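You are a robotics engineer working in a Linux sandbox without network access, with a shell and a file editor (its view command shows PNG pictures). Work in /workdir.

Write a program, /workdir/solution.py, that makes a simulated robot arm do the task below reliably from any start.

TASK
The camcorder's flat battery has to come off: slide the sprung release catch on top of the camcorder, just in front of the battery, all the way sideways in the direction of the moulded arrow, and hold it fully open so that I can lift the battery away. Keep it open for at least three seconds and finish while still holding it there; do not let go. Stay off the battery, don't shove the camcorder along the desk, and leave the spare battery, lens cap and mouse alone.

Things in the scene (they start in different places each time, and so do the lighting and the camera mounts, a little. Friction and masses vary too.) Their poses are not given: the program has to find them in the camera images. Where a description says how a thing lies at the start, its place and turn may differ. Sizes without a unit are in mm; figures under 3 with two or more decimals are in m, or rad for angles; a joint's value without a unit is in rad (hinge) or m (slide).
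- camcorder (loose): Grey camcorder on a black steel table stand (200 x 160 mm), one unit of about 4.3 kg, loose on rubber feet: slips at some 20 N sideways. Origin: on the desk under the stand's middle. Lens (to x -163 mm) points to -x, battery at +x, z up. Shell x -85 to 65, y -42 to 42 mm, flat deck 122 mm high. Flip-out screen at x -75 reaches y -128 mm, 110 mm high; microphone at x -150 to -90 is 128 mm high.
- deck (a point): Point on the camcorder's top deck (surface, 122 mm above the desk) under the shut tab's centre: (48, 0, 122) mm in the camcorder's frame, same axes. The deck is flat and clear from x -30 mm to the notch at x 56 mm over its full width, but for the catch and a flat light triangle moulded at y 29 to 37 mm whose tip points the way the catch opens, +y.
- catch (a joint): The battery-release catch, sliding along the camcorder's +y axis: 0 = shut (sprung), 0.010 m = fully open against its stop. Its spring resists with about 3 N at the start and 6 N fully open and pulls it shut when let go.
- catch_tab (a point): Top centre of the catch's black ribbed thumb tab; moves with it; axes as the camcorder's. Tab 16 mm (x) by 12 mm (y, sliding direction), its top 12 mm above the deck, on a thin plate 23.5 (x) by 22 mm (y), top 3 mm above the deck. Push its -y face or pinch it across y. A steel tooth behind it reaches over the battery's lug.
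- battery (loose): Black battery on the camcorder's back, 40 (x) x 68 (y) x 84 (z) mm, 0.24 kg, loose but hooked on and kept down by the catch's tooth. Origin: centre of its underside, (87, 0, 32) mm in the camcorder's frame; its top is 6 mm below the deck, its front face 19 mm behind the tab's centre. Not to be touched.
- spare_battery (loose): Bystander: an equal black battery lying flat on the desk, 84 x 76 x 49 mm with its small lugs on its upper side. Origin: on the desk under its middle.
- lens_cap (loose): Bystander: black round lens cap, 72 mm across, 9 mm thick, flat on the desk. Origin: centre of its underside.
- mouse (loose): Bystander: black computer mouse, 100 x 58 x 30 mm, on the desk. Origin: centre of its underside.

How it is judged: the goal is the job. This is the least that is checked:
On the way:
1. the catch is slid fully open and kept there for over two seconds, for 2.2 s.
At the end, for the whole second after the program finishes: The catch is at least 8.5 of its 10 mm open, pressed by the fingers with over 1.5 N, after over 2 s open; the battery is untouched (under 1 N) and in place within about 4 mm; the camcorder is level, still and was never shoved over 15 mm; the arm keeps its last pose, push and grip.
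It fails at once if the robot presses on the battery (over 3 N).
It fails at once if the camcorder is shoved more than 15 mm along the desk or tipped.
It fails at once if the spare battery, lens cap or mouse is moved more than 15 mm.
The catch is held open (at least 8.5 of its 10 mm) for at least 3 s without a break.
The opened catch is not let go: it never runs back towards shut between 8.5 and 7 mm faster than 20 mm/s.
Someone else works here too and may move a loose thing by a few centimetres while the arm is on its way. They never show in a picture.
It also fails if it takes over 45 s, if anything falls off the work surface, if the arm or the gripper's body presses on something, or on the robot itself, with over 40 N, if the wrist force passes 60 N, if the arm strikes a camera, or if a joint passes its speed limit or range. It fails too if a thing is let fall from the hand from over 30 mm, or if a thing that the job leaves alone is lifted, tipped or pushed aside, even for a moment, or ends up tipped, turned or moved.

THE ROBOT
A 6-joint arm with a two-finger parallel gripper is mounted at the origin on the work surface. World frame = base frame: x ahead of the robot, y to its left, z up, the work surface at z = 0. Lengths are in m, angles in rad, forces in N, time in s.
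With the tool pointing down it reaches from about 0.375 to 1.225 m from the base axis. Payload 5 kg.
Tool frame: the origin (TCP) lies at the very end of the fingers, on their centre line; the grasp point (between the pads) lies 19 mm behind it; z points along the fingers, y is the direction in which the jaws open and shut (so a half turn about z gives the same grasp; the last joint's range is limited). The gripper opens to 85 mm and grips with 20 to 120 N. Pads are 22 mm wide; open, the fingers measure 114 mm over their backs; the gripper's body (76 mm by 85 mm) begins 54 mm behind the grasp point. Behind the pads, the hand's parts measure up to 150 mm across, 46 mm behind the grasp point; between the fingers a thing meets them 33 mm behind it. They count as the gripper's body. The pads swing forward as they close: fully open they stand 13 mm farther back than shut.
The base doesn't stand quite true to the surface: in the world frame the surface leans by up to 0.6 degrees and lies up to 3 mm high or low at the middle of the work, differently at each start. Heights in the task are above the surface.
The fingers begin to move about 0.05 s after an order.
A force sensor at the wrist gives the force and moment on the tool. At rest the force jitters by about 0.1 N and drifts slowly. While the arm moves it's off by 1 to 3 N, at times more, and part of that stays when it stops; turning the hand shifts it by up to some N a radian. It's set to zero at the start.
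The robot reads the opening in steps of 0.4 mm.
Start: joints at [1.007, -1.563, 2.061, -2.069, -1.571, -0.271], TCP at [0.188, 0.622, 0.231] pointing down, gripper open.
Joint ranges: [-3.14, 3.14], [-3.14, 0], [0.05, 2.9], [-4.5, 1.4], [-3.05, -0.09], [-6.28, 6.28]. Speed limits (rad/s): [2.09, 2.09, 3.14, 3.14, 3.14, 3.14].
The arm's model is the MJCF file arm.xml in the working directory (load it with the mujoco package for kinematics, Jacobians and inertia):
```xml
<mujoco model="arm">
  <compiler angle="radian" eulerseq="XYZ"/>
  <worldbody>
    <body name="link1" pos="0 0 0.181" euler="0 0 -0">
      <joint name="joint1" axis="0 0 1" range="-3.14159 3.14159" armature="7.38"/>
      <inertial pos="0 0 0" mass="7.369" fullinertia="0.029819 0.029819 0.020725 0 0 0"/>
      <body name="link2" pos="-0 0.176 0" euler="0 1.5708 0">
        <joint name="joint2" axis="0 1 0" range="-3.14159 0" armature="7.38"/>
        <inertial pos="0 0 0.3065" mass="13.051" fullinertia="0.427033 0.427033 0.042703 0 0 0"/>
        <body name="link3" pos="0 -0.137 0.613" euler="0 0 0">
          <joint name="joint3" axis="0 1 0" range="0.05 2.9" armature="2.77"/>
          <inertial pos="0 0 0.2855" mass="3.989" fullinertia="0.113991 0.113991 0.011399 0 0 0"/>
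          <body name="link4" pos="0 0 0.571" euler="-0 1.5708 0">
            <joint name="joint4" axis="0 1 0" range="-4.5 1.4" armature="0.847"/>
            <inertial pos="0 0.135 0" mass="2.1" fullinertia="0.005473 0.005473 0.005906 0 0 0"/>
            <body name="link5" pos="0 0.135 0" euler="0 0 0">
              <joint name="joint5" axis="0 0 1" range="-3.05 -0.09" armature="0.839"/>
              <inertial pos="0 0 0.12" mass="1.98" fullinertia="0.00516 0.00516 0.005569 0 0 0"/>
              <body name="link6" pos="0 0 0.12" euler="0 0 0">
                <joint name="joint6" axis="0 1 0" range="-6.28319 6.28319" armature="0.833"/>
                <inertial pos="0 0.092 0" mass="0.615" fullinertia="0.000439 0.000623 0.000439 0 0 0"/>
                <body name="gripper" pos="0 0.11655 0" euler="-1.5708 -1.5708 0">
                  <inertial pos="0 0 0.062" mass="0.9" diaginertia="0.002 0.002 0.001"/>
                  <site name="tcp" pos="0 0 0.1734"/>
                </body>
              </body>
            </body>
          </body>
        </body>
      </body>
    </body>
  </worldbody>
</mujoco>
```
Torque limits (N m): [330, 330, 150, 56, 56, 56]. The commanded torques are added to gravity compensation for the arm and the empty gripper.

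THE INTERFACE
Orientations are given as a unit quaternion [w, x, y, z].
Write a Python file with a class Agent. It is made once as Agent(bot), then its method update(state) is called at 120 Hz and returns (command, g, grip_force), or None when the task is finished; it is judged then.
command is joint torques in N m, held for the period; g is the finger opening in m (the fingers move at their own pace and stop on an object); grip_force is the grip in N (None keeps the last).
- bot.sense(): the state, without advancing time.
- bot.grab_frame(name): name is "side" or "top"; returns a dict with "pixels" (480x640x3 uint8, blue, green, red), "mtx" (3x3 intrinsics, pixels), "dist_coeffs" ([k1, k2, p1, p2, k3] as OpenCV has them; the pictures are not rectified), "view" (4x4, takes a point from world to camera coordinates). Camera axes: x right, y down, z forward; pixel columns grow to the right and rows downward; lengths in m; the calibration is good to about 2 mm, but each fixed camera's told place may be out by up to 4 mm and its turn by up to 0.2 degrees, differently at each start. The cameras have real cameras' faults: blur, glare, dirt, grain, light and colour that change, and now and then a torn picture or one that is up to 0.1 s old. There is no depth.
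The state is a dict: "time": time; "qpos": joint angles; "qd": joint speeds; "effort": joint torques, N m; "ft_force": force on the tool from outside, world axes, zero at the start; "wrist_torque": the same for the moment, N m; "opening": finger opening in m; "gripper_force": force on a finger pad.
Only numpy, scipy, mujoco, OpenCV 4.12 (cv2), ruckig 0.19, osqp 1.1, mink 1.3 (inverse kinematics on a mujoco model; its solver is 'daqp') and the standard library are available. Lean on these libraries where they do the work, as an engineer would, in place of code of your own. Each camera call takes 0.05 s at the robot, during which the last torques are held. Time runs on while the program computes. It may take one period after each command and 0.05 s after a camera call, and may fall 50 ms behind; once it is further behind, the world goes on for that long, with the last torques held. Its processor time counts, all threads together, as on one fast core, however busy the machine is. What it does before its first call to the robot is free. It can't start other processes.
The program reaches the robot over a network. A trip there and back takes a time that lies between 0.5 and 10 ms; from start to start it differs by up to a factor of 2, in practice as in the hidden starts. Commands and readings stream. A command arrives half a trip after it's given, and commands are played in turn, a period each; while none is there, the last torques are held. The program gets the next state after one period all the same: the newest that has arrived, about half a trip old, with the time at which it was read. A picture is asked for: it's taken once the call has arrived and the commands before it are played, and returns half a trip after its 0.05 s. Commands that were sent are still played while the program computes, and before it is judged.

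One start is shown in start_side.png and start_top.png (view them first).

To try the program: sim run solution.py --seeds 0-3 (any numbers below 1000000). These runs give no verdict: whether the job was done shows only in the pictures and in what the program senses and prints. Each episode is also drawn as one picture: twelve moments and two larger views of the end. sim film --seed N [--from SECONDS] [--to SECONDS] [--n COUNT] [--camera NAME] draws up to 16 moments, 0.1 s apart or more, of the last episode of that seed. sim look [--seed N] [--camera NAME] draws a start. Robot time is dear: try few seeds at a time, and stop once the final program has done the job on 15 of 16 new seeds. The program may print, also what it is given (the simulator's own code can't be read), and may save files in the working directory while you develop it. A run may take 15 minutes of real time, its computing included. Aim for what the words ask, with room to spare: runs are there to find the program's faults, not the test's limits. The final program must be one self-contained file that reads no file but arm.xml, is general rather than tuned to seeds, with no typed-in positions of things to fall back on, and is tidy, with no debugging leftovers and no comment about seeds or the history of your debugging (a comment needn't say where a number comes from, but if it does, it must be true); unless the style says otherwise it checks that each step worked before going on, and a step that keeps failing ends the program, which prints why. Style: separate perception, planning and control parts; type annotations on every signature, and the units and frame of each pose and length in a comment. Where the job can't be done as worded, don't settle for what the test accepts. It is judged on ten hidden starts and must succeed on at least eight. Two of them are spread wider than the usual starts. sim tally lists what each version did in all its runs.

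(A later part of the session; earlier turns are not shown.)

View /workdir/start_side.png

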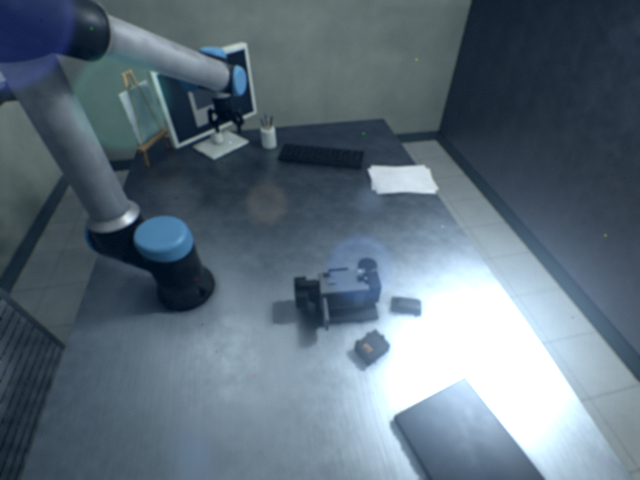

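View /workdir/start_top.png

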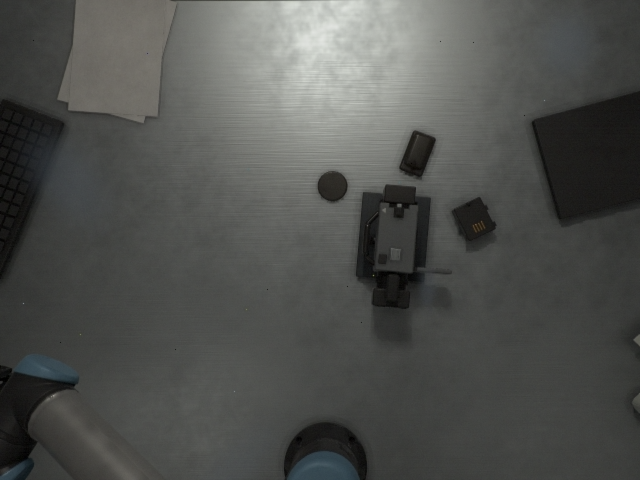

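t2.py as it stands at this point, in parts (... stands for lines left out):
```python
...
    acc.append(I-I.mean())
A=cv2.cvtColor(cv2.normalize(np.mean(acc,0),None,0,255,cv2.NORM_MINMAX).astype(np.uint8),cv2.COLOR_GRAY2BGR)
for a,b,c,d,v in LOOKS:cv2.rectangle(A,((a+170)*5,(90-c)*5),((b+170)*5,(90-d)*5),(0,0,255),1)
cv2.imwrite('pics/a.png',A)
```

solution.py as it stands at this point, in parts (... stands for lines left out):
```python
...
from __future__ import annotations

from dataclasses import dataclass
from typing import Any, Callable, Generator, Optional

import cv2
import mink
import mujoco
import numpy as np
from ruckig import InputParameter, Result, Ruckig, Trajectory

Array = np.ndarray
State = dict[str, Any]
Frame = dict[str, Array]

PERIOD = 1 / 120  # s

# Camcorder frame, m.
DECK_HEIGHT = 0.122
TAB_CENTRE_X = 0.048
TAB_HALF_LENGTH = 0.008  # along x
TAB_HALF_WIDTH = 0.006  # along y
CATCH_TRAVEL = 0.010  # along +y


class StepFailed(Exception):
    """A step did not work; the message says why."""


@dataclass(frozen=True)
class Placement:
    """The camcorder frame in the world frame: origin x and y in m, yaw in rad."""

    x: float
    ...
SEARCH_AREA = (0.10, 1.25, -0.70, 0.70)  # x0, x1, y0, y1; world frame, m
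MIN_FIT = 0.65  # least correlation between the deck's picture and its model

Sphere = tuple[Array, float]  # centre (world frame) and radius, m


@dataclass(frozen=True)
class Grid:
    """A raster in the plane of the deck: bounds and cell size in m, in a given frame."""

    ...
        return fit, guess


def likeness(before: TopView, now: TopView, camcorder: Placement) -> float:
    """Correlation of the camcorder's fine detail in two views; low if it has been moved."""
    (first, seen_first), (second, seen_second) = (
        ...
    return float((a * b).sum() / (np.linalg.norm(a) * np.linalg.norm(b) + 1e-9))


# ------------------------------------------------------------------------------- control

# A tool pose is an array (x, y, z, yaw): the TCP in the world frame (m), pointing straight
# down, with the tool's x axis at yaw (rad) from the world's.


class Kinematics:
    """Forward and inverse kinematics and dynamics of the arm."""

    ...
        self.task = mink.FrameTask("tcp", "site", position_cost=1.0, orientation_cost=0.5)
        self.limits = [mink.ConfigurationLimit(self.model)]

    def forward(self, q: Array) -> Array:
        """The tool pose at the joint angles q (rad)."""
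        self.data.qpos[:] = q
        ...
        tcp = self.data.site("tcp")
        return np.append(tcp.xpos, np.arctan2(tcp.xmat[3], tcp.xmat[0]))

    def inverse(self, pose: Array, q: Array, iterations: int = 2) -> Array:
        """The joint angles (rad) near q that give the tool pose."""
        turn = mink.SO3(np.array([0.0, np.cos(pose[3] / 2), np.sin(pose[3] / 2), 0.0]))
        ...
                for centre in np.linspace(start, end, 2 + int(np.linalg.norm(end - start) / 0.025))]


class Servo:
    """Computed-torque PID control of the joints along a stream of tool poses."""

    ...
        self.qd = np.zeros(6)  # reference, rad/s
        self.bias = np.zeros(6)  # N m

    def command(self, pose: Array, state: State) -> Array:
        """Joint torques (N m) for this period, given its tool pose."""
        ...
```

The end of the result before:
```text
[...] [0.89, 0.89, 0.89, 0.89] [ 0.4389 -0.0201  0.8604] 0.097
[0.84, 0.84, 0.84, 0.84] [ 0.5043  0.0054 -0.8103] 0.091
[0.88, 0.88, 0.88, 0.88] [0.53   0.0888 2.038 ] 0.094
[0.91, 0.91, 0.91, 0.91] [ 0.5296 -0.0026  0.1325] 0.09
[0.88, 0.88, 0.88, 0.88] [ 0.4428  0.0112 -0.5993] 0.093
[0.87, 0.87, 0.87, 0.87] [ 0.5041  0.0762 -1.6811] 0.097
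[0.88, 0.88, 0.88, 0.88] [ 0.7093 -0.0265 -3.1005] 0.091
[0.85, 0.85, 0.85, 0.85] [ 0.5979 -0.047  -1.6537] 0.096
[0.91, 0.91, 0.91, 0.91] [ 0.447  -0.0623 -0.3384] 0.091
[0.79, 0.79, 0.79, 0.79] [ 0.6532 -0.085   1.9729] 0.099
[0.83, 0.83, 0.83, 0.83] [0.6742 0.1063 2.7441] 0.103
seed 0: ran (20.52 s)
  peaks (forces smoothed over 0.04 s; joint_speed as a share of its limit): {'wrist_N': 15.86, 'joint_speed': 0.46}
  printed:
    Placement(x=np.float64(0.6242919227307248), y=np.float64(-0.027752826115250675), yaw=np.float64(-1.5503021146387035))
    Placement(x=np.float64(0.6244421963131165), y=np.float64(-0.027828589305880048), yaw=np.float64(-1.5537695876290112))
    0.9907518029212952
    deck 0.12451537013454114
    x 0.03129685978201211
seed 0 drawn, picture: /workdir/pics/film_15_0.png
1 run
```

```bash
cd /workdir; python -c "import matplotlib" ; cat > plot.py <<'E'
import numpy as np,cv2
def plot(panels,fn,W=1800,H=230):
    out=[]
    cols=[(0,0,220),(0,150,0),(220,0,0),(0,150,200),(180,0,180),(0,0,0)]
    for name,x,Y in panels:
        Y=np.asarray(Y).reshape(len(x),-1);im=np.full((H,W,3),255,np.uint8)
        lo,hi=Y.min(),Y.max()+1e-9;x0,x1=np.min(x),np.max(x)
        fx=lambda v:60+(v-x0)/(x1-x0)*(W-70);fy=lambda v:H-15-(v-lo)/(hi-lo)*(H-30)
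        def ticks(a,b,n):
            s=(b-a)/n;m=10**np.floor(np.log10(s));s=m*min(k for k in(1,2,5,10) if k*m>=s);return np.arange(np.ceil(a/s)*s,b,s)
        for v in ticks(lo,hi,8):cv2.line(im,(60,int(fy(v))),(W,int(fy(v))),(220,)*3);cv2.putText(im,f'{v:.4g}',(2,int(fy(v))),0,.4,0)
        for v in ticks(x0,x1,25):cv2.line(im,(int(fx(v)),0),(int(fx(v)),H),(220,)*3);cv2.putText(im,f'{v:.4g}',(int(fx(v)),H-2),0,.4,0)
        for k in range(Y.shape[1]):cv2.polylines(im,[np.c_[fx(np.asarray(x)),fy(Y[:,k])].astype(np.int32)],0,cols[k%6],1,cv2.LINE_AA)
        cv2.putText(im,name,(70,14),0,.5,0);out.append(im)
    cv2.imwrite(fn,np.vstack(out))
E
cat > an1.py <<'E'
import pickle,glob,sys
from solution import *
from plot import plot
class U(pickle.Unpickler):
    def find_class(s,m,n): return Placement if n=='Placement' else super().find_class(m,n)
log,pics,c=U(open(sorted(glob.glob('data/e*.pkl'))[-1],'rb')).load()
A=lambda k:np.array([l[k] for l in log]);t=A('time');R=np.array([c.axis(i) for i in range(3)])
F=A('ft_force')@R.T;p=np.array([c.to_local(x[:3]) for x in A('tcp')])*1e3;pr=np.array([c.to_local(x[:3]) for x in A('pose')])*1e3
m=A('ph')>=A('ph').max()-1
plot([('F',t,F),('err',t,np.clip(pr-p,-3,3)),('p',t,np.clip(p-[0,0,122],-50,60)),('tau',t,A('tau')[:,:3]),('tau',t,A('tau')[:,3:]),('qd',t,np.clip(A('qd'),-.05,.05)),('F vs y',p[m,1],F[m]),('open',t,A('opening').clip(0,.003))],'pics/a.png')
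K=Kinematics();o=[]
for fr,q in pics:
    v=TopView(fr,K.spheres(q));im=fr[0]['pixels'].copy();im[cv2.Canny((v.mask*255).astype(np.uint8),50,100)>0]=(0,0,255);o.append(im)
cv2.imwrite('pics/b.png',np.hstack(o))
E
python an1.py
```

View /workdir/pics/film_15_0.png

View /workdir/pics/a.png

View /workdir/pics/b.png

```text
Traceback (most recent call last):
  File "<string>", line 1, in <module>
    import matplotlib
ModuleNotFoundError: No module named 'matplotlib'
```

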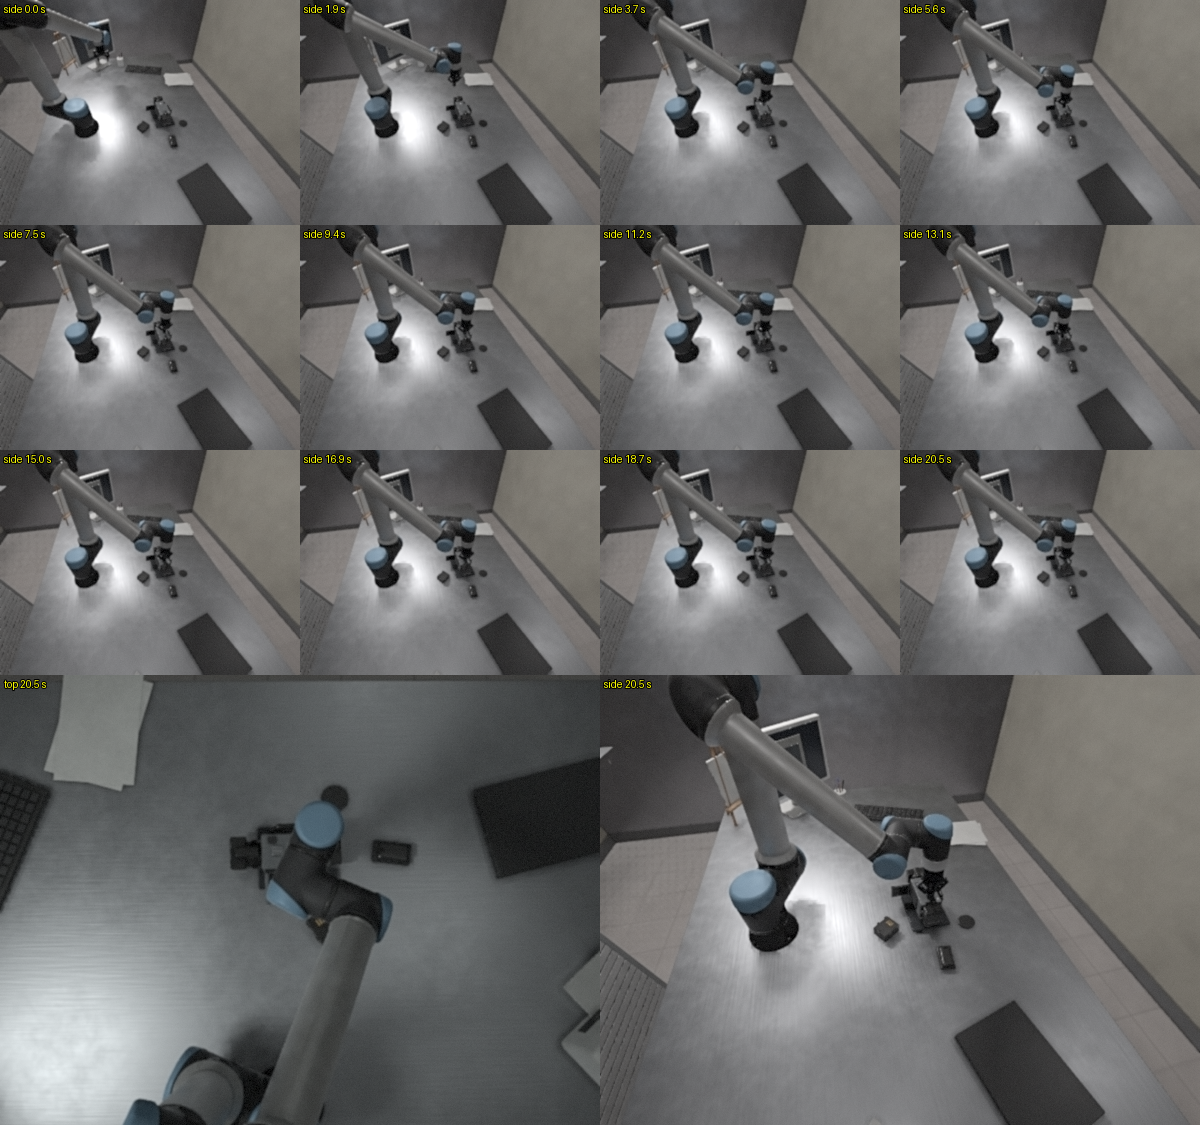

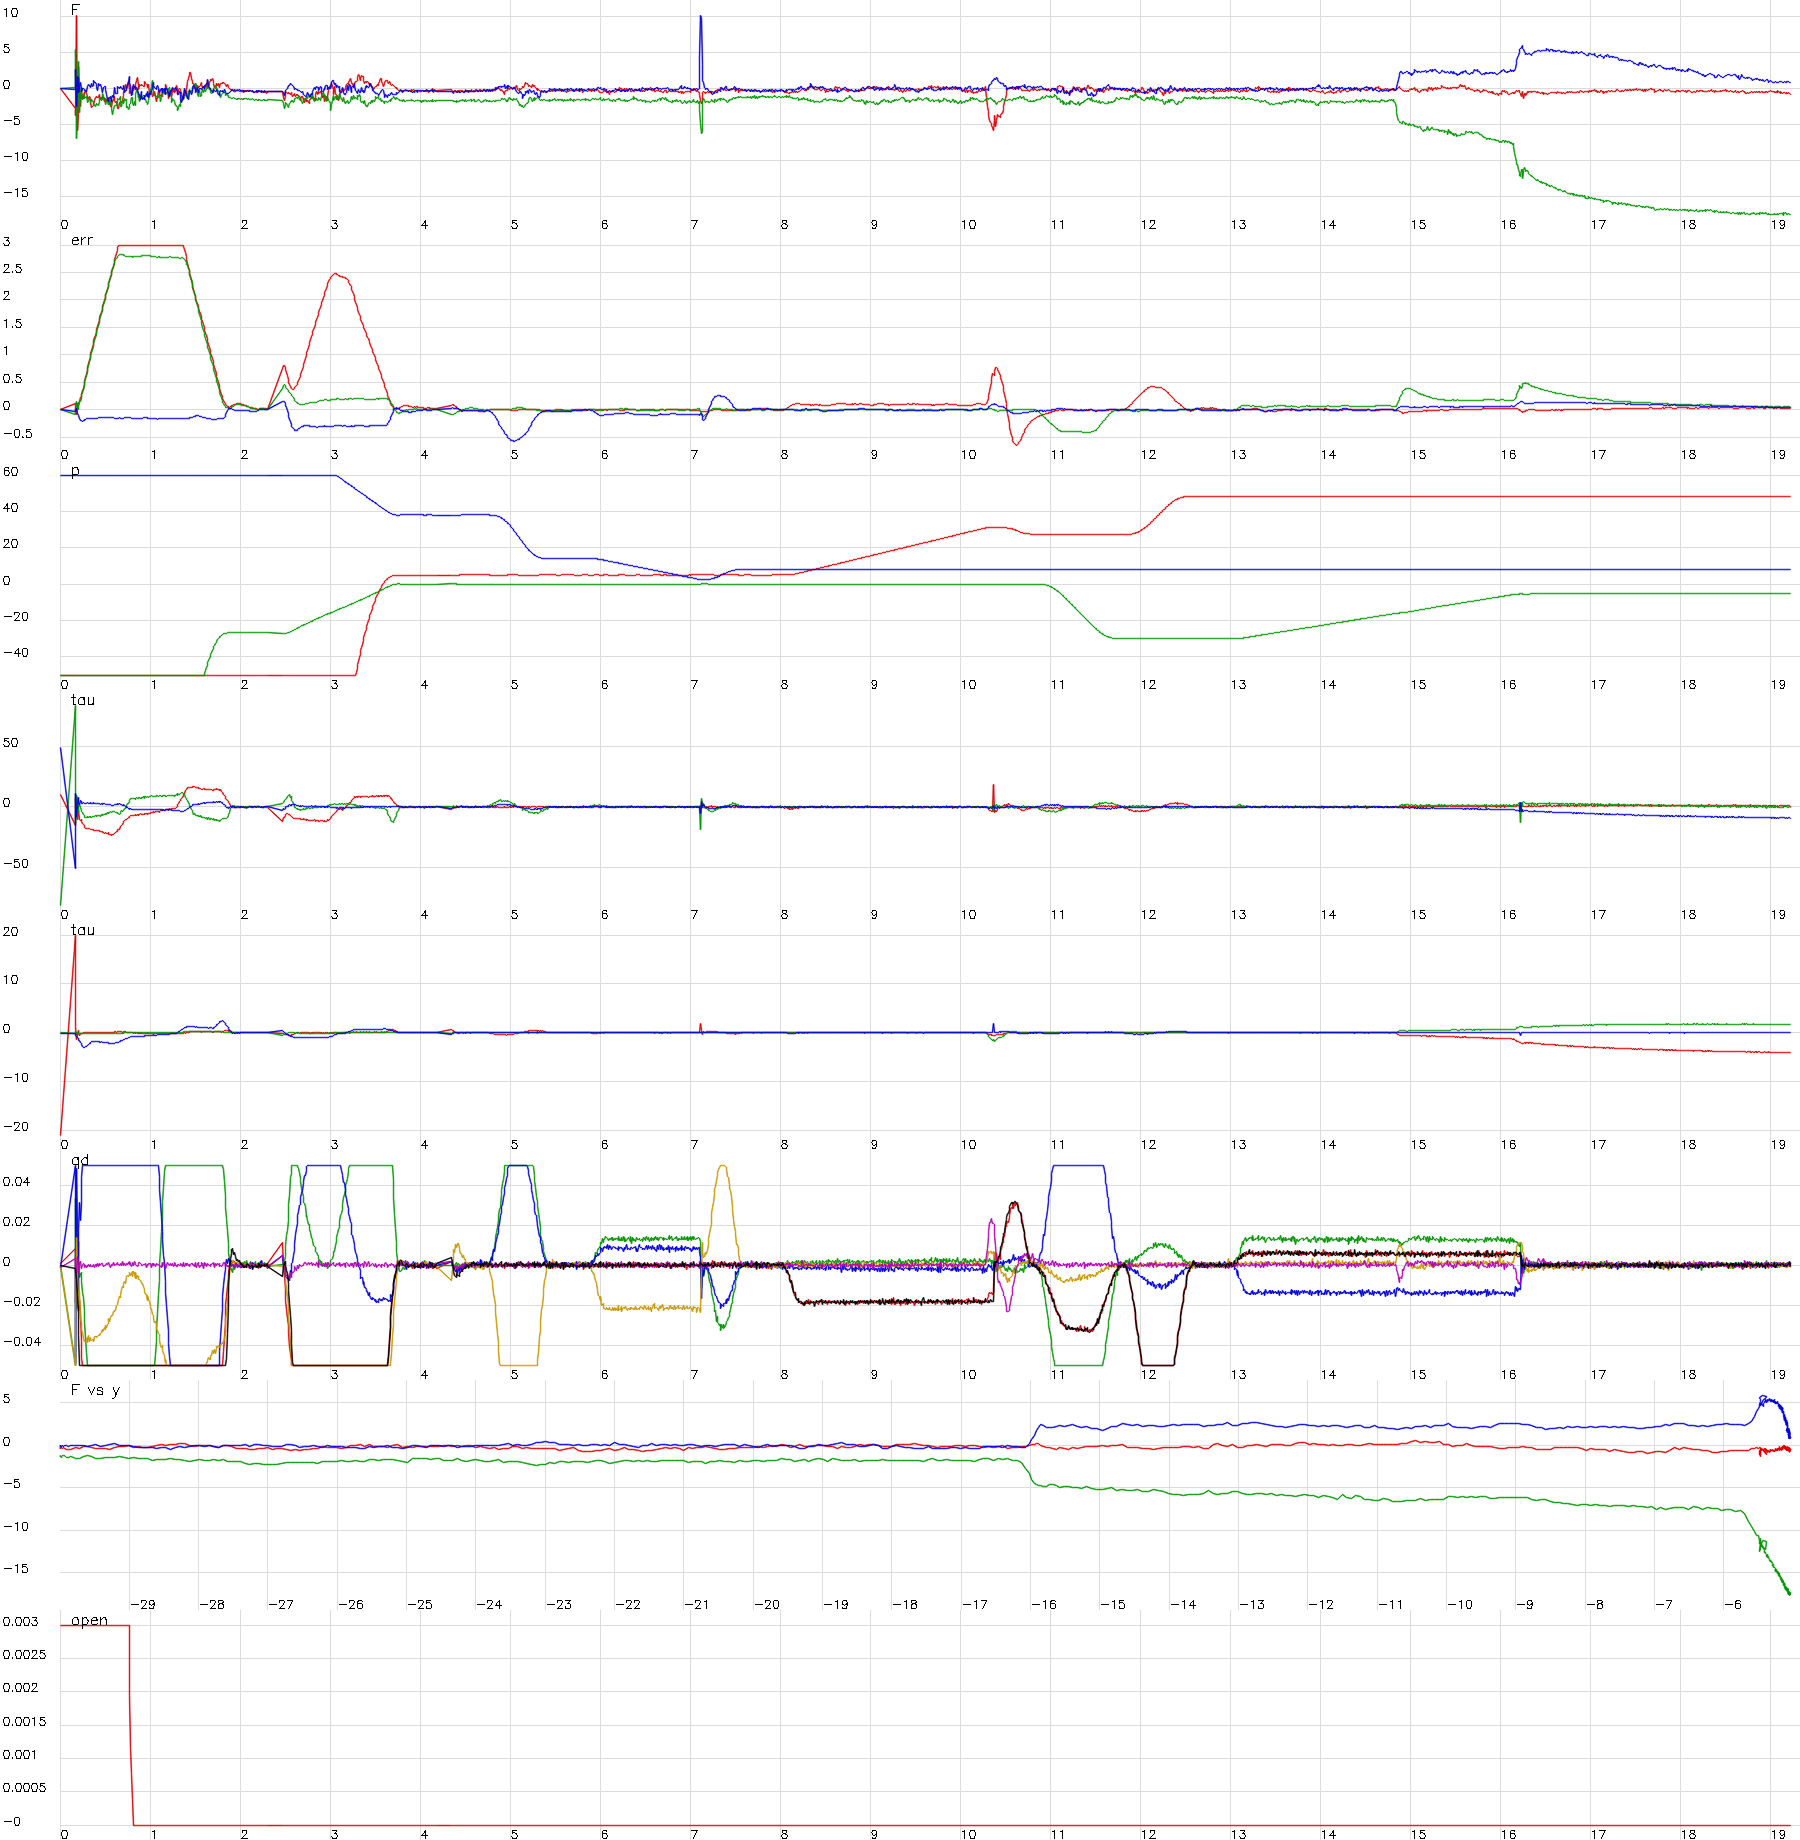

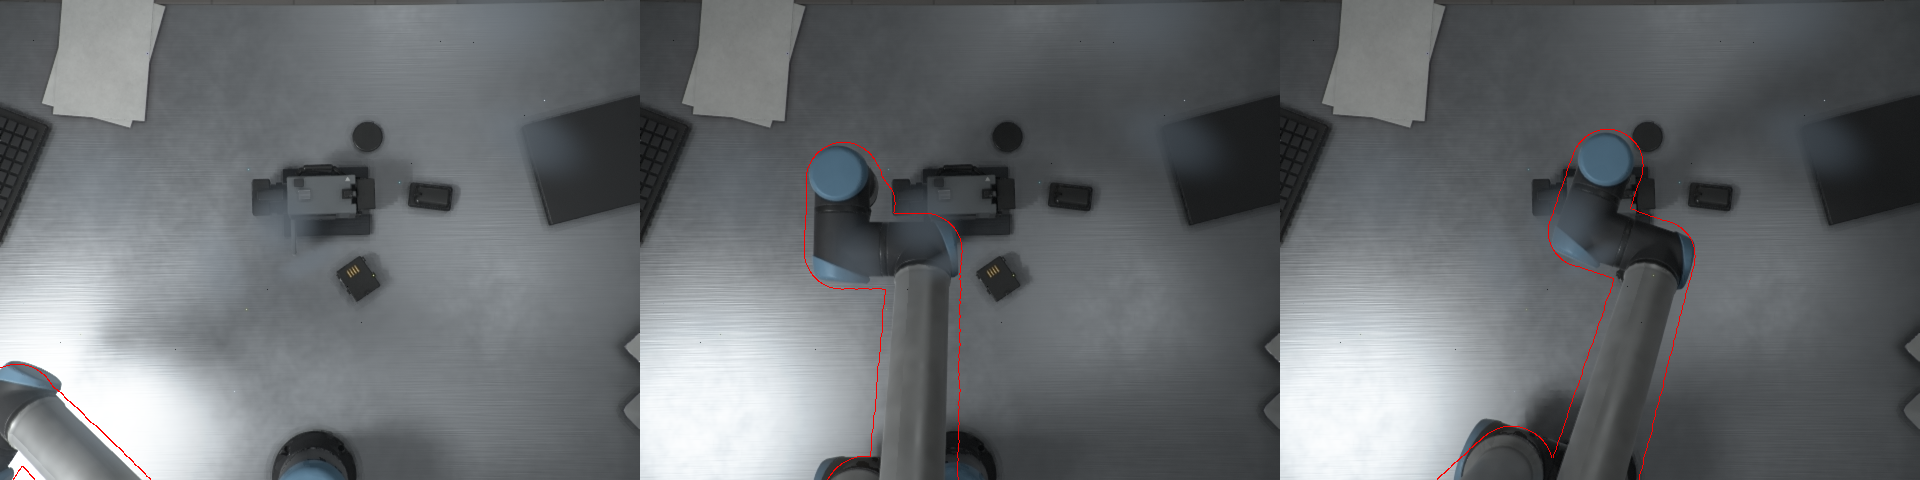

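```bash
cd /workdir; python - <<'E'
s=open('solution.py').read()
s=s.replace("from ruckig import InputParameter, Result, Ruckig, Trajectory","from ruckig import InputParameter, Ruckig, Synchronization, Trajectory")
s=s.replace("from typing import Any, Callable, Generator, Optional","from typing import Any, Callable, Generator, Iterator, Optional")
s=s.replace('''Frame = dict[str, Array]
''','''Frame = dict[str, Array]
Sphere = tuple[Array, float]  # centre (world frame) and radius, m
# A tool pose is (x, y, z, yaw): the TCP in the world frame (m), pointing straight down, with
# the tool's x axis at yaw (rad) from the world's.
Pose = np.ndarray
''').replace('''Sphere = tuple[Array, float]  # centre (world frame) and radius, m


@dataclass(frozen=True)
class Grid''','''
@dataclass(frozen=True)
class Grid''')
s=s.replace('''CATCH_TRAVEL = 0.010  # along +y
''','''CATCH_TRAVEL = 0.010  # along +y

# The shut fingertips, m.
TIP_HALF_WIDTH = 0.011  # along the tool's x
TIP_HALF_THICKNESS = 0.008  # along the tool's y
''')
old=s[s.index('def likeness'):s.index('# ------------------------------------------------------------------------------- control')]
s=s.replace(old,'''def likeness(before: TopView, now: TopView, camcorder: Placement) -> Optional[float]:
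    """Correlation of the camcorder's detail in two views; None if too little of it shows."""
    (first, seen_first), (second, seen_second) = (
        view.rectify(BODY_GRID, camcorder) for view in (before, now))
    outline = (paint_camcorder(BODY_GRID, WORLD) != 0).astype(np.float32)
    if (seen_first * seen_second * outline).sum() < 0.05 * outline.sum():
        return None
    weight = seen_first * seen_second * cv2.dilate(outline, np.ones((9, 9)))
    a, b = (high_pass(cv2.GaussianBlur(shade, (0, 0), 1.0), weight, 3.0)
            for shade in (first, second))
    return float((a * b).sum() / (np.linalg.norm(a) * np.linalg.norm(b) + 1e-9))


def spring_onset(places: Array, forces: Array) -> float:
    """Where (m) along a push the force (N) stepped up to the spring's preload.

    Looking for a step, not a level, makes this blind to the sensor's offset. The rise at the
    end of the push is left out.
    """
    window = 0.0008  # m
    candidates = places[(places > places[0] + window) & (places < places[-1] - 2 * window)]
    if not len(candidates):
        return float(places[-1])
    offsets = places - candidates[:, None]
    after = (offsets >= 0) & (offsets < window)
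    before = (offsets <= 0) & (offsets > -window)
    steps = after @ forces / after.sum(axis=1) - before @ forces / before.sum(axis=1)
    return float(candidates[np.argmax(steps)] if steps.max() > 1.2 else places[-1])


''')
ctrl=s[s.index('# ------------------------------------------------------------------------------- control'):]
s=s.replace(ctrl,'')
kin=ctrl[ctrl.index('class Kinematics'):ctrl.index('class Servo')].replace('def forward(self, q: Array) -> Array','def forward(self, q: Array) -> Pose').replace('pose: Array','pose: Pose')
servo=ctrl[ctrl.index('class Servo'):].replace('pose: Array','pose: Pose')
s+='''# ------------------------------------------------------------------------------ planning

TRAVEL_HEIGHT = 0.190  # m, of the TCP in the world frame; well above the camcorder
MIN_LOOKOUT_RADIUS = 0.45  # m from the base axis


'''+kin+'''def profile(start: Array, goal: Array, speeds: Array, ramp: float) -> Iterator[Array]:
    """Jerk-limited rest-to-rest samples, one per period, on the line from start to goal.

    The speeds limit each coordinate; ramp (s) is about the time taken to reach them.
    """
    request = InputParameter(len(start))
    request.current_position, request.target_position = list(start), list(goal)
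    request.max_velocity = list(speeds)
    request.max_acceleration = list(speeds / ramp)
    request.max_jerk = list(4 * speeds / ramp**2)
    request.synchronization = Synchronization.Phase
    trajectory = Trajectory(len(start))
    Ruckig(len(start)).calculate(request, trajectory)
    for time in np.arange(PERIOD, trajectory.duration + PERIOD, PERIOD):
        yield np.array(trajectory.at_time(min(time, trajectory.duration))[0])


def to_polar(pose: Pose) -> Array:
    """A tool pose as (radius in m, bearing in rad, z in m, yaw in rad) about the base axis."""
    return np.array([np.hypot(pose[0], pose[1]), np.arctan2(pose[1], pose[0]), *pose[2:]])


def from_polar(polar: Array) -> Pose:
    """The inverse of to_polar."""
    return np.array([polar[0] * np.cos(polar[1]), polar[0] * np.sin(polar[1]), *polar[2:]])


def line_path(start: Pose, goal: Pose, speed: float) -> Iterator[Pose]:
    """A straight path at up to the given speed (m/s)."""
    share = np.abs(goal - start)[:3].max() / (np.linalg.norm((goal - start)[:3]) + 1e-12)
    speeds = np.array([*[speed * max(share, 0.5)] * 3, 1.0])
    return profile(start, goal, speeds, ramp=0.12 + speed)


def swing_path(start: Pose, goal: Pose) -> Iterator[Pose]:
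    """A brisk path that swings round the base and so keeps its distance from it."""
    speeds = np.array([0.35, 0.9, 0.2, 1.2])
    return map(from_polar, profile(to_polar(start), to_polar(goal), speeds, ramp=0.5))


def pose_over(camcorder: Placement, point: tuple[float, float, float], near_yaw: float) -> Pose:
    """The TCP at a point (camcorder frame, m), jaws along its y, with the least turn."""
    yaw = near_yaw + (camcorder.yaw - near_yaw + np.pi / 2) % np.pi - np.pi / 2
    return np.append(camcorder.to_world(*point), yaw)


def choose_lookout(kinematics: Kinematics, q: Array, frame: Frame, camcorder: Placement) -> Pose:
    """The nearest pose beside the camcorder that leaves its deck in the top camera's sight.

    It lies on the robot's right, because the forearm trails on the right of the hand.
    """
    here = to_polar(kinematics.forward(q))
    radius, bearing, _, _ = to_polar(camcorder.to_world(0.0, 0.0, 0.0).tolist() + [0.0])
    radius = max(radius, MIN_LOOKOUT_RADIUS)
    pose = pose_over(camcorder, (0.0, 0.0, TRAVEL_HEIGHT), here[3] + bearing - here[1])
    q = kinematics.inverse(from_polar([radius, bearing, *pose[2:]]),
                           q + np.eye(6)[0] * (bearing - here[1]), iterations=8)
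    deck = project(frame, Grid(-0.115, 0.095, -0.075, 0.075, 0.015).points(camcorder))
    options = []
    for swing in -np.arange(0.12, 0.37, 0.03) / radius:
        mask = unhidden(frame, kinematics.spheres(q + np.eye(6)[0] * swing))
        seen = cv2.remap(mask, deck.astype(np.float32), None, cv2.INTER_NEAREST).mean()
        options.append((seen, swing))
        if seen == 1:
            break
    return from_polar(np.array([radius, bearing + max(options)[1], *pose[2:]]))


# ------------------------------------------------------------------------------- control

# Robot actions are generators: each yield lets one control period pass.
Action = Generator[None, None, Any]


'''+servo+'''

class Arm:
    """Force-guarded motions of the arm; they work by changing the target tool pose."""

    BUMP_FORCE = 15.0  # N, stops a move through free space

    def __init__(self, state: State) -> None:
        self.kinematics = Kinematics()
        self.state = state
        self.target = self.kinematics.forward(state["qpos"])
        self.servo = Servo(self.kinematics, self.kinematics.inverse(self.target, state["qpos"]))
        self.force_offset = np.zeros(3)  # N, world axes

    def position(self) -> Array:
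        """The measured TCP in the world frame, m."""
        return self.kinematics.forward(self.state["qpos"])[:3]

    def push(self, direction: Array) -> float:
        """How hard (N) the tool pushes along a unit vector in the world frame."""
        return float((self.force_offset - self.state["ft_force"]) @ direction)

    def torque(self) -> Array:
        """Joint torques (N m) for this period."""
        return self.servo.command(self.target, self.state)

    def wait(self, duration: float) -> Action:
        """Keep still for a duration in s."""
        for _ in range(round(duration / PERIOD)):
            yield

    def tare(self) -> Action:
        """Settle, then zero the force reading."""
        yield from self.wait(0.15)
        readings = []
        for _ in self.wait(0.15):
            readings.append(self.state["ft_force"])
            yield
        self.force_offset = np.mean(readings, axis=0)

    def follow(self, path: Iterator[Pose], until: Callable[[], bool]) -> Action:
        """Follow a path; returns whether the condition cut it short."""
        for self.target in path:
            yield
            if until():
                return True
        return False

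    def travel(self, path: Iterator[Pose]) -> Action:
        """Follow a path on which nothing should be in the way."""
        start = self.state["ft_force"]
        if (yield from self.follow(
                path, lambda: np.linalg.norm(self.state["ft_force"] - start) > self.BUMP_FORCE)):
            raise StepFailed("the hand bumped into something")

    def shift(self, offset: Array, speed: float) -> Action:
        """Move freely by an offset (world axes, m) at a speed in m/s."""
        yield from self.travel(line_path(self.target, self.target + np.append(offset, 0.0), speed))

    def probe(self, direction: Array, reach: float, speed: float, force: float) -> Action:
        """Feel along a unit vector (world axes) for up to reach (m), until force (N) is met.

        Returns the TCP at contact (world frame, m), or None if there was none.
        """
        yield from self.tare()
        path = line_path(self.target, self.target + np.append(reach * direction, 0.0), speed)
        touched = yield from self.follow(path, lambda: self.push(direction) > force)
        return self.position() if touched else None

    def press(self, direction: Array, force: float) -> None:
        """One period of regulating the push along a unit vector (world axes) to force (N)."""
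        speed = np.clip(0.0003 * (force - self.push(direction)), -0.002, 0.002)  # m/s
        self.target = self.target + np.append(speed * PERIOD * direction, 0.0)


# ---------------------------------------------------------------------------------- task

UP = np.array([0.0, 0.0, 1.0])
SIGHT_ERROR = 0.014  # m, allowed for the camera's horizontal error
HEIGHT_ERROR = 0.007  # m, allowed for the desk's height and lean
MIN_LIKENESS = 0.5  # below this the camcorder counts as moved

# TCP places in the camcorder frame, m.
DECK_SPOT = (0.008, 0.0, DECK_HEIGHT + 0.020)  # over clear deck, higher than the tab
SKIM_HEIGHT = 0.0055  # above the deck: over the catch's plate, below the tab's top
TAB_TOUCH_X = TAB_CENTRE_X - TAB_HALF_LENGTH - TIP_HALF_WIDTH  # against the tab's -x face
PUSH_X = 0.045  # on the tab, with the fingers wholly in front of the battery's notch
PUSH_START_Y = -(TAB_HALF_WIDTH + TIP_HALF_THICKNESS + SIGHT_ERROR + 0.002)

TOUCH_FORCE = 4.0  # N
HOLD_FORCE = 10.0  # N; above the spring's 6 N, half of what shifts the camcorder
PUSH_SPEED = 0.008  # m/s
STROKE_RANGE = (0.0097, 0.013)  # m, the catch's travel plus the give of fingers and camcorder
HOLD_TIME = 4.0  # s
GRIP_FORCE = 60.0  # N
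ATTEMPTS = 4
LAST_START = 25.0  # s; a later attempt could not end within the time allowed


class Agent:
    """Finds the camcorder by sight and its tab by touch, then pushes the catch open."""

    def __init__(self, bot: Any) -> None:
        cv2.setNumThreads(1)
        self.finder = CamcorderFinder()
        self.bot = bot
        self.arm = Arm(bot.sense())
        self.job = self._run()

    def update(self, state: State) -> Optional[tuple[Array, float, float]]:
        """One control period: joint torques (N m), finger opening (m) and grip (N)."""
        self.arm.state = state
        try:
            next(self.job)
        except StopIteration:
            return None
        return self.arm.torque(), 0.0, GRIP_FORCE

    def _run(self) -> Action:
        """The whole job; after a failed step the hand rises and starts over with a new look."""
        camcorder = None
        for attempt in range(ATTEMPTS):
            try:
                if camcorder is None:
                    camcorder, view = yield from self._locate()
                yield from self._go_to_lookout(camcorder, view)
                earlier = camcorder
                camcorder, view = yield from self._locate()
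                yield from self._go_to_deck(camcorder)
                if attempt == 0 or np.hypot(camcorder.x - earlier.x, camcorder.y - earlier.y) > 0.003:
                    yield from self._confirm_unmoved(camcorder, view)
                yield from self._touch_deck()
                yield from self._line_up_with_tab(camcorder)
                yield from self._open_and_hold(camcorder.axis(1))
                return
            except StepFailed as failure:
                print(f"Attempt {attempt + 1} failed: {failure}.")
            yield from self._rise()
            if self.arm.state["time"] > LAST_START:
                break
        print("Giving up: the catch is not open.")

    def _look(self) -> Action:
        """Returns a TopView, taken at rest."""
        yield from self.arm.wait(0.15)
        frames = []
        for _ in range(3):
            frames.append(self.bot.grab_frame("top"))
            yield from self.arm.wait(0.05)
        return TopView(frames, self.arm.kinematics.spheres(self.arm.state["qpos"]))

    def _locate(self) -> Action:
        """Returns the camcorder's Placement and the TopView it was found in."""
        for _ in range(3):
            view = yield from self._look()
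            camcorder = self.finder.locate(view)
            if camcorder is not None:
                return camcorder, view
        raise StepFailed("the camcorder is not to be seen in the top camera")

    def _go_to_lookout(self, camcorder: Placement, view: TopView) -> Action:
        """Stop close by for a second look, as someone may move the camcorder meanwhile."""
        arm = self.arm
        lookout = choose_lookout(arm.kinematics, arm.state["qpos"], view.frame, camcorder)
        lookout[3] = pose_over(camcorder, DECK_SPOT, arm.target[3] - 0.5 * np.pi * 0)[3]
        yield from arm.wait(0.1)
        yield from arm.travel(swing_path(arm.target, lookout))

    def _go_to_deck(self, camcorder: Placement) -> Action:
        """Bring the shut fingers to just above the clear part of the deck."""
        arm = self.arm
        if arm.state["opening"] > 0.002:
            raise StepFailed("the fingers did not shut")
        spot = pose_over(camcorder, DECK_SPOT, arm.target[3])
        above = np.array([spot[0], spot[1], TRAVEL_HEIGHT, spot[3]])
        yield from arm.wait(0.1)
        yield from arm.travel(swing_path(arm.target, above))
        yield from arm.travel(line_path(arm.target, spot, 0.1))

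    def _confirm_unmoved(self, camcorder: Placement, before: TopView) -> Action:
        """Check on what the arm leaves in sight; if that is too little, the touches decide."""
        score = likeness(before, (yield from self._look()), camcorder)
        if score is not None and score < MIN_LIKENESS:
            raise StepFailed("the camcorder seems to have been moved")

    def _touch_deck(self) -> Action:
        """Feel the deck's height and leave the fingertips at the skimming height."""
        arm = self.arm
        reach = arm.target[2] - DECK_HEIGHT + HEIGHT_ERROR
        contact = yield from arm.probe(-UP, reach, 0.009, TOUCH_FORCE)
        if contact is None or abs(contact[2] - DECK_HEIGHT) > HEIGHT_ERROR:
            raise StepFailed("the deck was not felt at its height")
        yield from arm.shift((contact[2] + SKIM_HEIGHT - arm.target[2]) * UP, 0.03)

    def _line_up_with_tab(self, camcorder: Placement) -> Action:
        """Feel the tab's -x face, then go round the tab to stand off its -y face."""
        arm, along, across = self.arm, camcorder.axis(0), camcorder.axis(1)
        back_off = 0.005  # m
        reach = TAB_TOUCH_X - DECK_SPOT[0] + SIGHT_ERROR
        contact = yield from arm.probe(along, reach, 0.012, TOUCH_FORCE)
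        if contact is None:
            raise StepFailed("the tab was not felt")
        yield from arm.shift(((contact - arm.target[:3]) @ along - back_off) * along, 0.03)
        if abs(camcorder.to_local(contact)[0] - TAB_TOUCH_X) > SIGHT_ERROR:
            raise StepFailed("something was felt where the tab should not be")
        yield from arm.shift((PUSH_START_Y - DECK_SPOT[1]) * across, 0.06)
        yield from arm.shift((PUSH_X - TAB_TOUCH_X + back_off) * along, 0.05)

    def _open_and_hold(self, direction: Array) -> Action:
        """Push along a unit vector (world axes); on failure, let the catch back gently."""
        arm = self.arm
        start = arm.target
        try:
            shut = yield from self._push_to_stop(direction)
            stroke, force = yield from self._hold(direction, shut)
        except StepFailed:
            yield from arm.follow(line_path(arm.target, start, 0.012), lambda: False)
            raise
        print(f"Holding the catch open: stroke {stroke * 1000:.1f} mm, push {force:.1f} N.")

    def _push_to_stop(self, direction: Array) -> Action:
        """Slide the catch to its stop; returns the TCP's place (m) along the push when shut."""
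        arm = self.arm
        places: list[float] = []
        forces: list[float] = []

        def at_stop() -> bool:
            places.append(arm.position() @ direction)
            forces.append(arm.push(direction))
            loaded = np.count_nonzero(np.array(forces) > TOUCH_FORCE) * PUSH_SPEED * PERIOD
            return forces[-1] > HOLD_FORCE - 0.5 or loaded > STROKE_RANGE[1]

        yield from arm.tare()
        reach = 2 * SIGHT_ERROR + CATCH_TRAVEL + 0.004
        path = line_path(arm.target, arm.target + np.append(reach * direction, 0.0), PUSH_SPEED)
        if not (yield from arm.follow(path, at_stop)):
            raise StepFailed("the catch's stop was not felt")
        return spring_onset(np.array(places), np.array(forces))

    def _hold(self, direction: Array, shut: float) -> Action:
        """Lean on the stop until the catch has been fully open for HOLD_TIME without a break.

        Returns the stroke (m) from the place where the catch was shut, and the push (N).
        """
        arm = self.arm
        last_not_open = began = arm.state["time"]
        force = arm.push(direction)
        while True:
            arm.press(direction, HOLD_FORCE)
            yield
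            now = arm.state["time"]
            force += 0.1 * (arm.push(direction) - force)
            stroke = arm.position() @ direction - shut
            if stroke < STROKE_RANGE[0] or force < 0.7 * HOLD_FORCE:
                last_not_open = now
            if stroke > STROKE_RANGE[1] or last_not_open > began + 1.5:
                raise StepFailed(f"the catch is not at its stop (stroke {stroke * 1000:.1f} mm, "
                                 f"push {force:.1f} N)")
            if now - last_not_open >= HOLD_TIME:
                return stroke, force

    def _rise(self) -> Action:
        """Lift the hand straight up to the travelling height."""
        arm = self.arm
        goal = arm.target + np.append(max(TRAVEL_HEIGHT - arm.target[2], 0.0) * UP, 0.0)
        yield from arm.follow(line_path(arm.target, goal, 0.12), lambda: False)
'''
# keep the lookout's yaw continuous with the commanded one
s=s.replace('''def choose_lookout(kinematics: Kinematics, q: Array, frame: Frame, camcorder: Placement) -> Pose:''','''def choose_lookout(kinematics: Kinematics, here: Pose, q: Array, frame: Frame,
                   camcorder: Placement) -> Pose:''')
s=s.replace('''    here = to_polar(kinematics.forward(q))
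    radius, bearing, _, _ = to_polar(camcorder.to_world(0.0, 0.0, 0.0).tolist() + [0.0])
    radius = max(radius, MIN_LOOKOUT_RADIUS)
    pose = pose_over(camcorder, (0.0, 0.0, TRAVEL_HEIGHT), here[3] + bearing - here[1])
    q = kinematics.inverse(from_polar([radius, bearing, *pose[2:]]),
                           q + np.eye(6)[0] * (bearing - here[1]), iterations=8)
''','''    radius = max(np.hypot(camcorder.x, camcorder.y), MIN_LOOKOUT_RADIUS)
    bearing = np.arctan2(camcorder.y, camcorder.x)
    turn = bearing - to_polar(here)[1]
    pose = pose_over(camcorder, (0.0, 0.0, TRAVEL_HEIGHT), here[3] + turn)
    q = kinematics.inverse(from_polar(np.array([radius, bearing, *pose[2:]])),
                           q + np.eye(6)[0] * turn, iterations=8)
''')
s=s.replace('''        lookout = choose_lookout(arm.kinematics, arm.state["qpos"], view.frame, camcorder)
        lookout[3] = pose_over(camcorder, DECK_SPOT, arm.target[3] - 0.5 * np.pi * 0)[3]
''','''        lookout = choose_lookout(arm.kinematics, arm.target, arm.servo.q, view.frame, camcorder)
''')
open('solution.py','w').write(s)
E
cat > wrap.txt <<'E'

import pickle as _pk, time as _tm
_A=Agent;_lk=likeness;_so=spring_onset;_L={'log':[],'views':[],'ev':[]}
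def likeness(*a):
    r=_lk(*a);print('likeness',r);return r
_rf=CamcorderFinder.locate
def _loc(s,v):
    r=_rf(s,v);_L['views'].append((v.frame,v.shade.astype(np.float16),v.mask.astype(np.uint8)))
    if r: _L['c']=(r.x,r.y,r.yaw);print('t %.1f at %.4f %.4f %.1f fit %.2f'%(_L['log'][-1]['time'],r.x,r.y,np.degrees(r.yaw),s._refine(v,r)[0]))
    else: print('not found')
    return r
CamcorderFinder.locate=_loc
_pr=Arm.probe
def _probe(s,*a):
    r=yield from _pr(s,*a);print('t %.1f touch'%s.state['time'],None if r is None else (Placement(*_L['c']).to_local(r)*1e3).round(1));return r
Arm.probe=_probe
def spring_onset(p,f):
    r=_so(p,f);c=Placement(*_L['c']);print('onset y %.1f; preload %.1f spring end %.1f'%((r-c.axis(1)@[c.x,c.y,0])*1e3,f[(p>r+.0005)&(p<r+.0015)].mean(),f[(p>r+.0085)&(p<r+.0095)].mean()));return r
class Agent(_A):
    def update(s,st):
        r=super().update(st)
        if r is None:
            _pk.dump(_L,open('data/r%d.pkl'%(_tm.time()*1000),'wb'))
        else:_L['log'].append(dict(st,pose=s.arm.target,tau=r[0],off=s.arm.force_offset))
        return r
E
cat > an2.py <<'E'
import pickle,glob,sys
from solution import *
from plot import plot
n=int(sys.argv[1]);K=Kinematics();P=[];V=[]
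for fn in sorted(glob.glob('data/r*.pkl'))[-n:]:
    L=pickle.load(open(fn,'rb'));log=L['log'];c=Placement(*L['c'])
    A=lambda k:np.array([l[k] for l in log]);t=A('time');R=np.array([c.axis(i) for i in range(3)])
    F=(A('ft_force')-A('off'))@R.T;p=np.array([c.to_local(K.forward(q)[:3]) for q in A('qpos')])*1e3
    m=t>t[-1]-6.2
    P.append(('F '+fn+' %.3f'%c.x,t,F))
    if n<=4:P.append(('F vs y',p[m,1],F[m]))
    h=t>t[-1]-3.9
    print(fn,'%.3f'%c.x,'hold F',F[h,1].min().round(1),F[h,1].max().round(1),'Fz',F[-1,2].round(1),'hold range',np.ptp(p[h],axis=0).round(2),'peak',np.abs(F[t>6]).max(0).round(1))
    f,sh,mk=L['views'][-1];im=f['pixels'].copy();im[cv2.Canny(mk*255,50,100)>0]=(0,0,255)
    cv2.polylines(im,[project(f,c.to_world(np.array([-.085,.065,.065,-.085]),np.array([-.042,-.042,.042,.042]),.122)).round().astype(np.int32)],1,(0,255,0));V.append(im[60:420,100:580])
plot(P,'pics/a.png',H=200)
while len(V)%4:V.append(0*V[0])
cv2.imwrite('pics/b.png',np.vstack([np.hstack(V[i:i+4]) for i in range(0,len(V),4)]))
E
cat solution.py wrap.txt > dev.py; sim run dev.py --seeds 1-4; python an2.py 4
```

View /workdir/pics/a.png

View /workdir/pics/b.png

```text
seed 1: ran (23.15 s, 0.35 s of it while the program computed)
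  peaks (forces smoothed over 0.04 s; joint_speed as a share of its limit): {'wrist_N': 11.06, 'joint_speed': 0.43}
  printed:
    t 0.5 at 0.5965 0.2005 -81.0 fit 0.82
    t 3.2 at 0.5961 0.2005 -80.7 fit 0.80
    likeness 0.9814402461051941
    t 8.5 touch [  8.    0.  120.9]
    t 11.8 touch [ 37.9  -0.  126.3]
    onset y -9.6; preload 3.8 spring end 5.9
    Holding the catch open: stroke 10.5 mm, push 10.0 N.
seed 2: stopped at 21.12 s: the force at the wrist passed 60 N (21.12 s, 0.24 s of it while the program computed)
  peaks (forces smoothed over 0.04 s; joint_speed as a share of its limit): {'wrist_N': 60.67, 'joint_speed': 0.43}
  printed:
    /workdir/dev.py:695: RuntimeWarning: Mean of empty slice.
      r=_so(p,f);c=Placement(*_L['c']);print('onset y %.1f; preload %.1f spring end %.1f'%((r-c.axis(1)@[c.x,c.y,0])*1e3,f[(p>r+.0005)&(p<r+.0015)].mean(),f[(p>r+.0085)&(p<r+.0095)].mean()));return r
    numpy/_core/_methods.py:144: RuntimeWarning: invalid value encountered in scalar divide
      ret = ret.dtype.type(ret / rcount)
    t 0.5 at 0.6308 -0.2042 107.6 fit 0.80
    t 3.9 at 0.6309 -0.2042 107.6 fit 0.80
    likeness 0.883894681930542
    t 9.1 touch [  8.   -0.  120.4]
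    t 11.7 touch [ 29.2   0.  125.9]
    onset y 3.8; preload nan spring end nan
seed 3: stopped at 20.98 s: the force at the wrist passed 60 N (20.98 s, 0.21 s of it while the program computed)
  peaks (forces smoothed over 0.04 s; joint_speed as a share of its limit): {'wrist_N': 60.03, 'joint_speed': 0.47}
  printed:
    /workdir/dev.py:695: RuntimeWarning: Mean of empty slice.
      r=_so(p,f);c=Placement(*_L['c']);print('onset y %.1f; preload %.1f spring end %.1f'%((r-c.axis(1)@[c.x,c.y,0])*1e3,f[(p>r+.0005)&(p<r+.0015)].mean(),f[(p>r+.0085)&(p<r+.0095)].mean()));return r
    numpy/_core/_methods.py:144: RuntimeWarning: invalid value encountered in scalar divide
      ret = ret.dtype.type(ret / rcount)
    t 0.5 at 0.4389 -0.0201 49.3 fit 0.89
    t 3.8 at 0.4389 -0.0201 49.3 fit 0.89
    likeness 0.8860734701156616
    t 9.4 touch [  8.   -0.  119.1]
    t 12.0 touch [ 30.3   0.  124.5]
    onset y 0.4; preload nan spring end nan
seed 4: ran (22.42 s, 0.25 s of it while the program computed)
  peaks (forces smoothed over 0.04 s; joint_speed as a share of its limit): {'wrist_N': 11.06, 'joint_speed': 0.46}
  printed:
    t 0.5 at 0.5043 0.0054 -46.4 fit 0.84
    t 3.6 at 0.5044 0.0054 -46.4 fit 0.85
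    likeness 0.9963850378990173
    t 8.3 touch [  8.   -0.  124.8]
    t 11.0 touch [ 31.1   0.  130.2]
    onset y -8.9; preload 3.5 spring end 5.9
    Holding the catch open: stroke 10.6 mm, push 10.1 N.
seed 1 drawn, picture: /workdir/pics/film_19_1.png
seed 2 drawn, picture: /workdir/pics/film_19_2.png
seed 3 drawn, picture: /workdir/pics/film_19_3.png
seed 4 drawn, picture: /workdir/pics/film_19_4.png
4 run
data/r1799223268316.pkl 0.596 hold F -11.1 -8.9 Fz -3.8 hold range [0.07 0.15 0.13] peak [ 4.  11.1  8.8]
data/r1799223270247.pkl 0.504 hold F -11.3 -9.0 Fz -2.5 hold range [0.04 0.18 0.07] peak [ 4.6 11.3 10.2]
```

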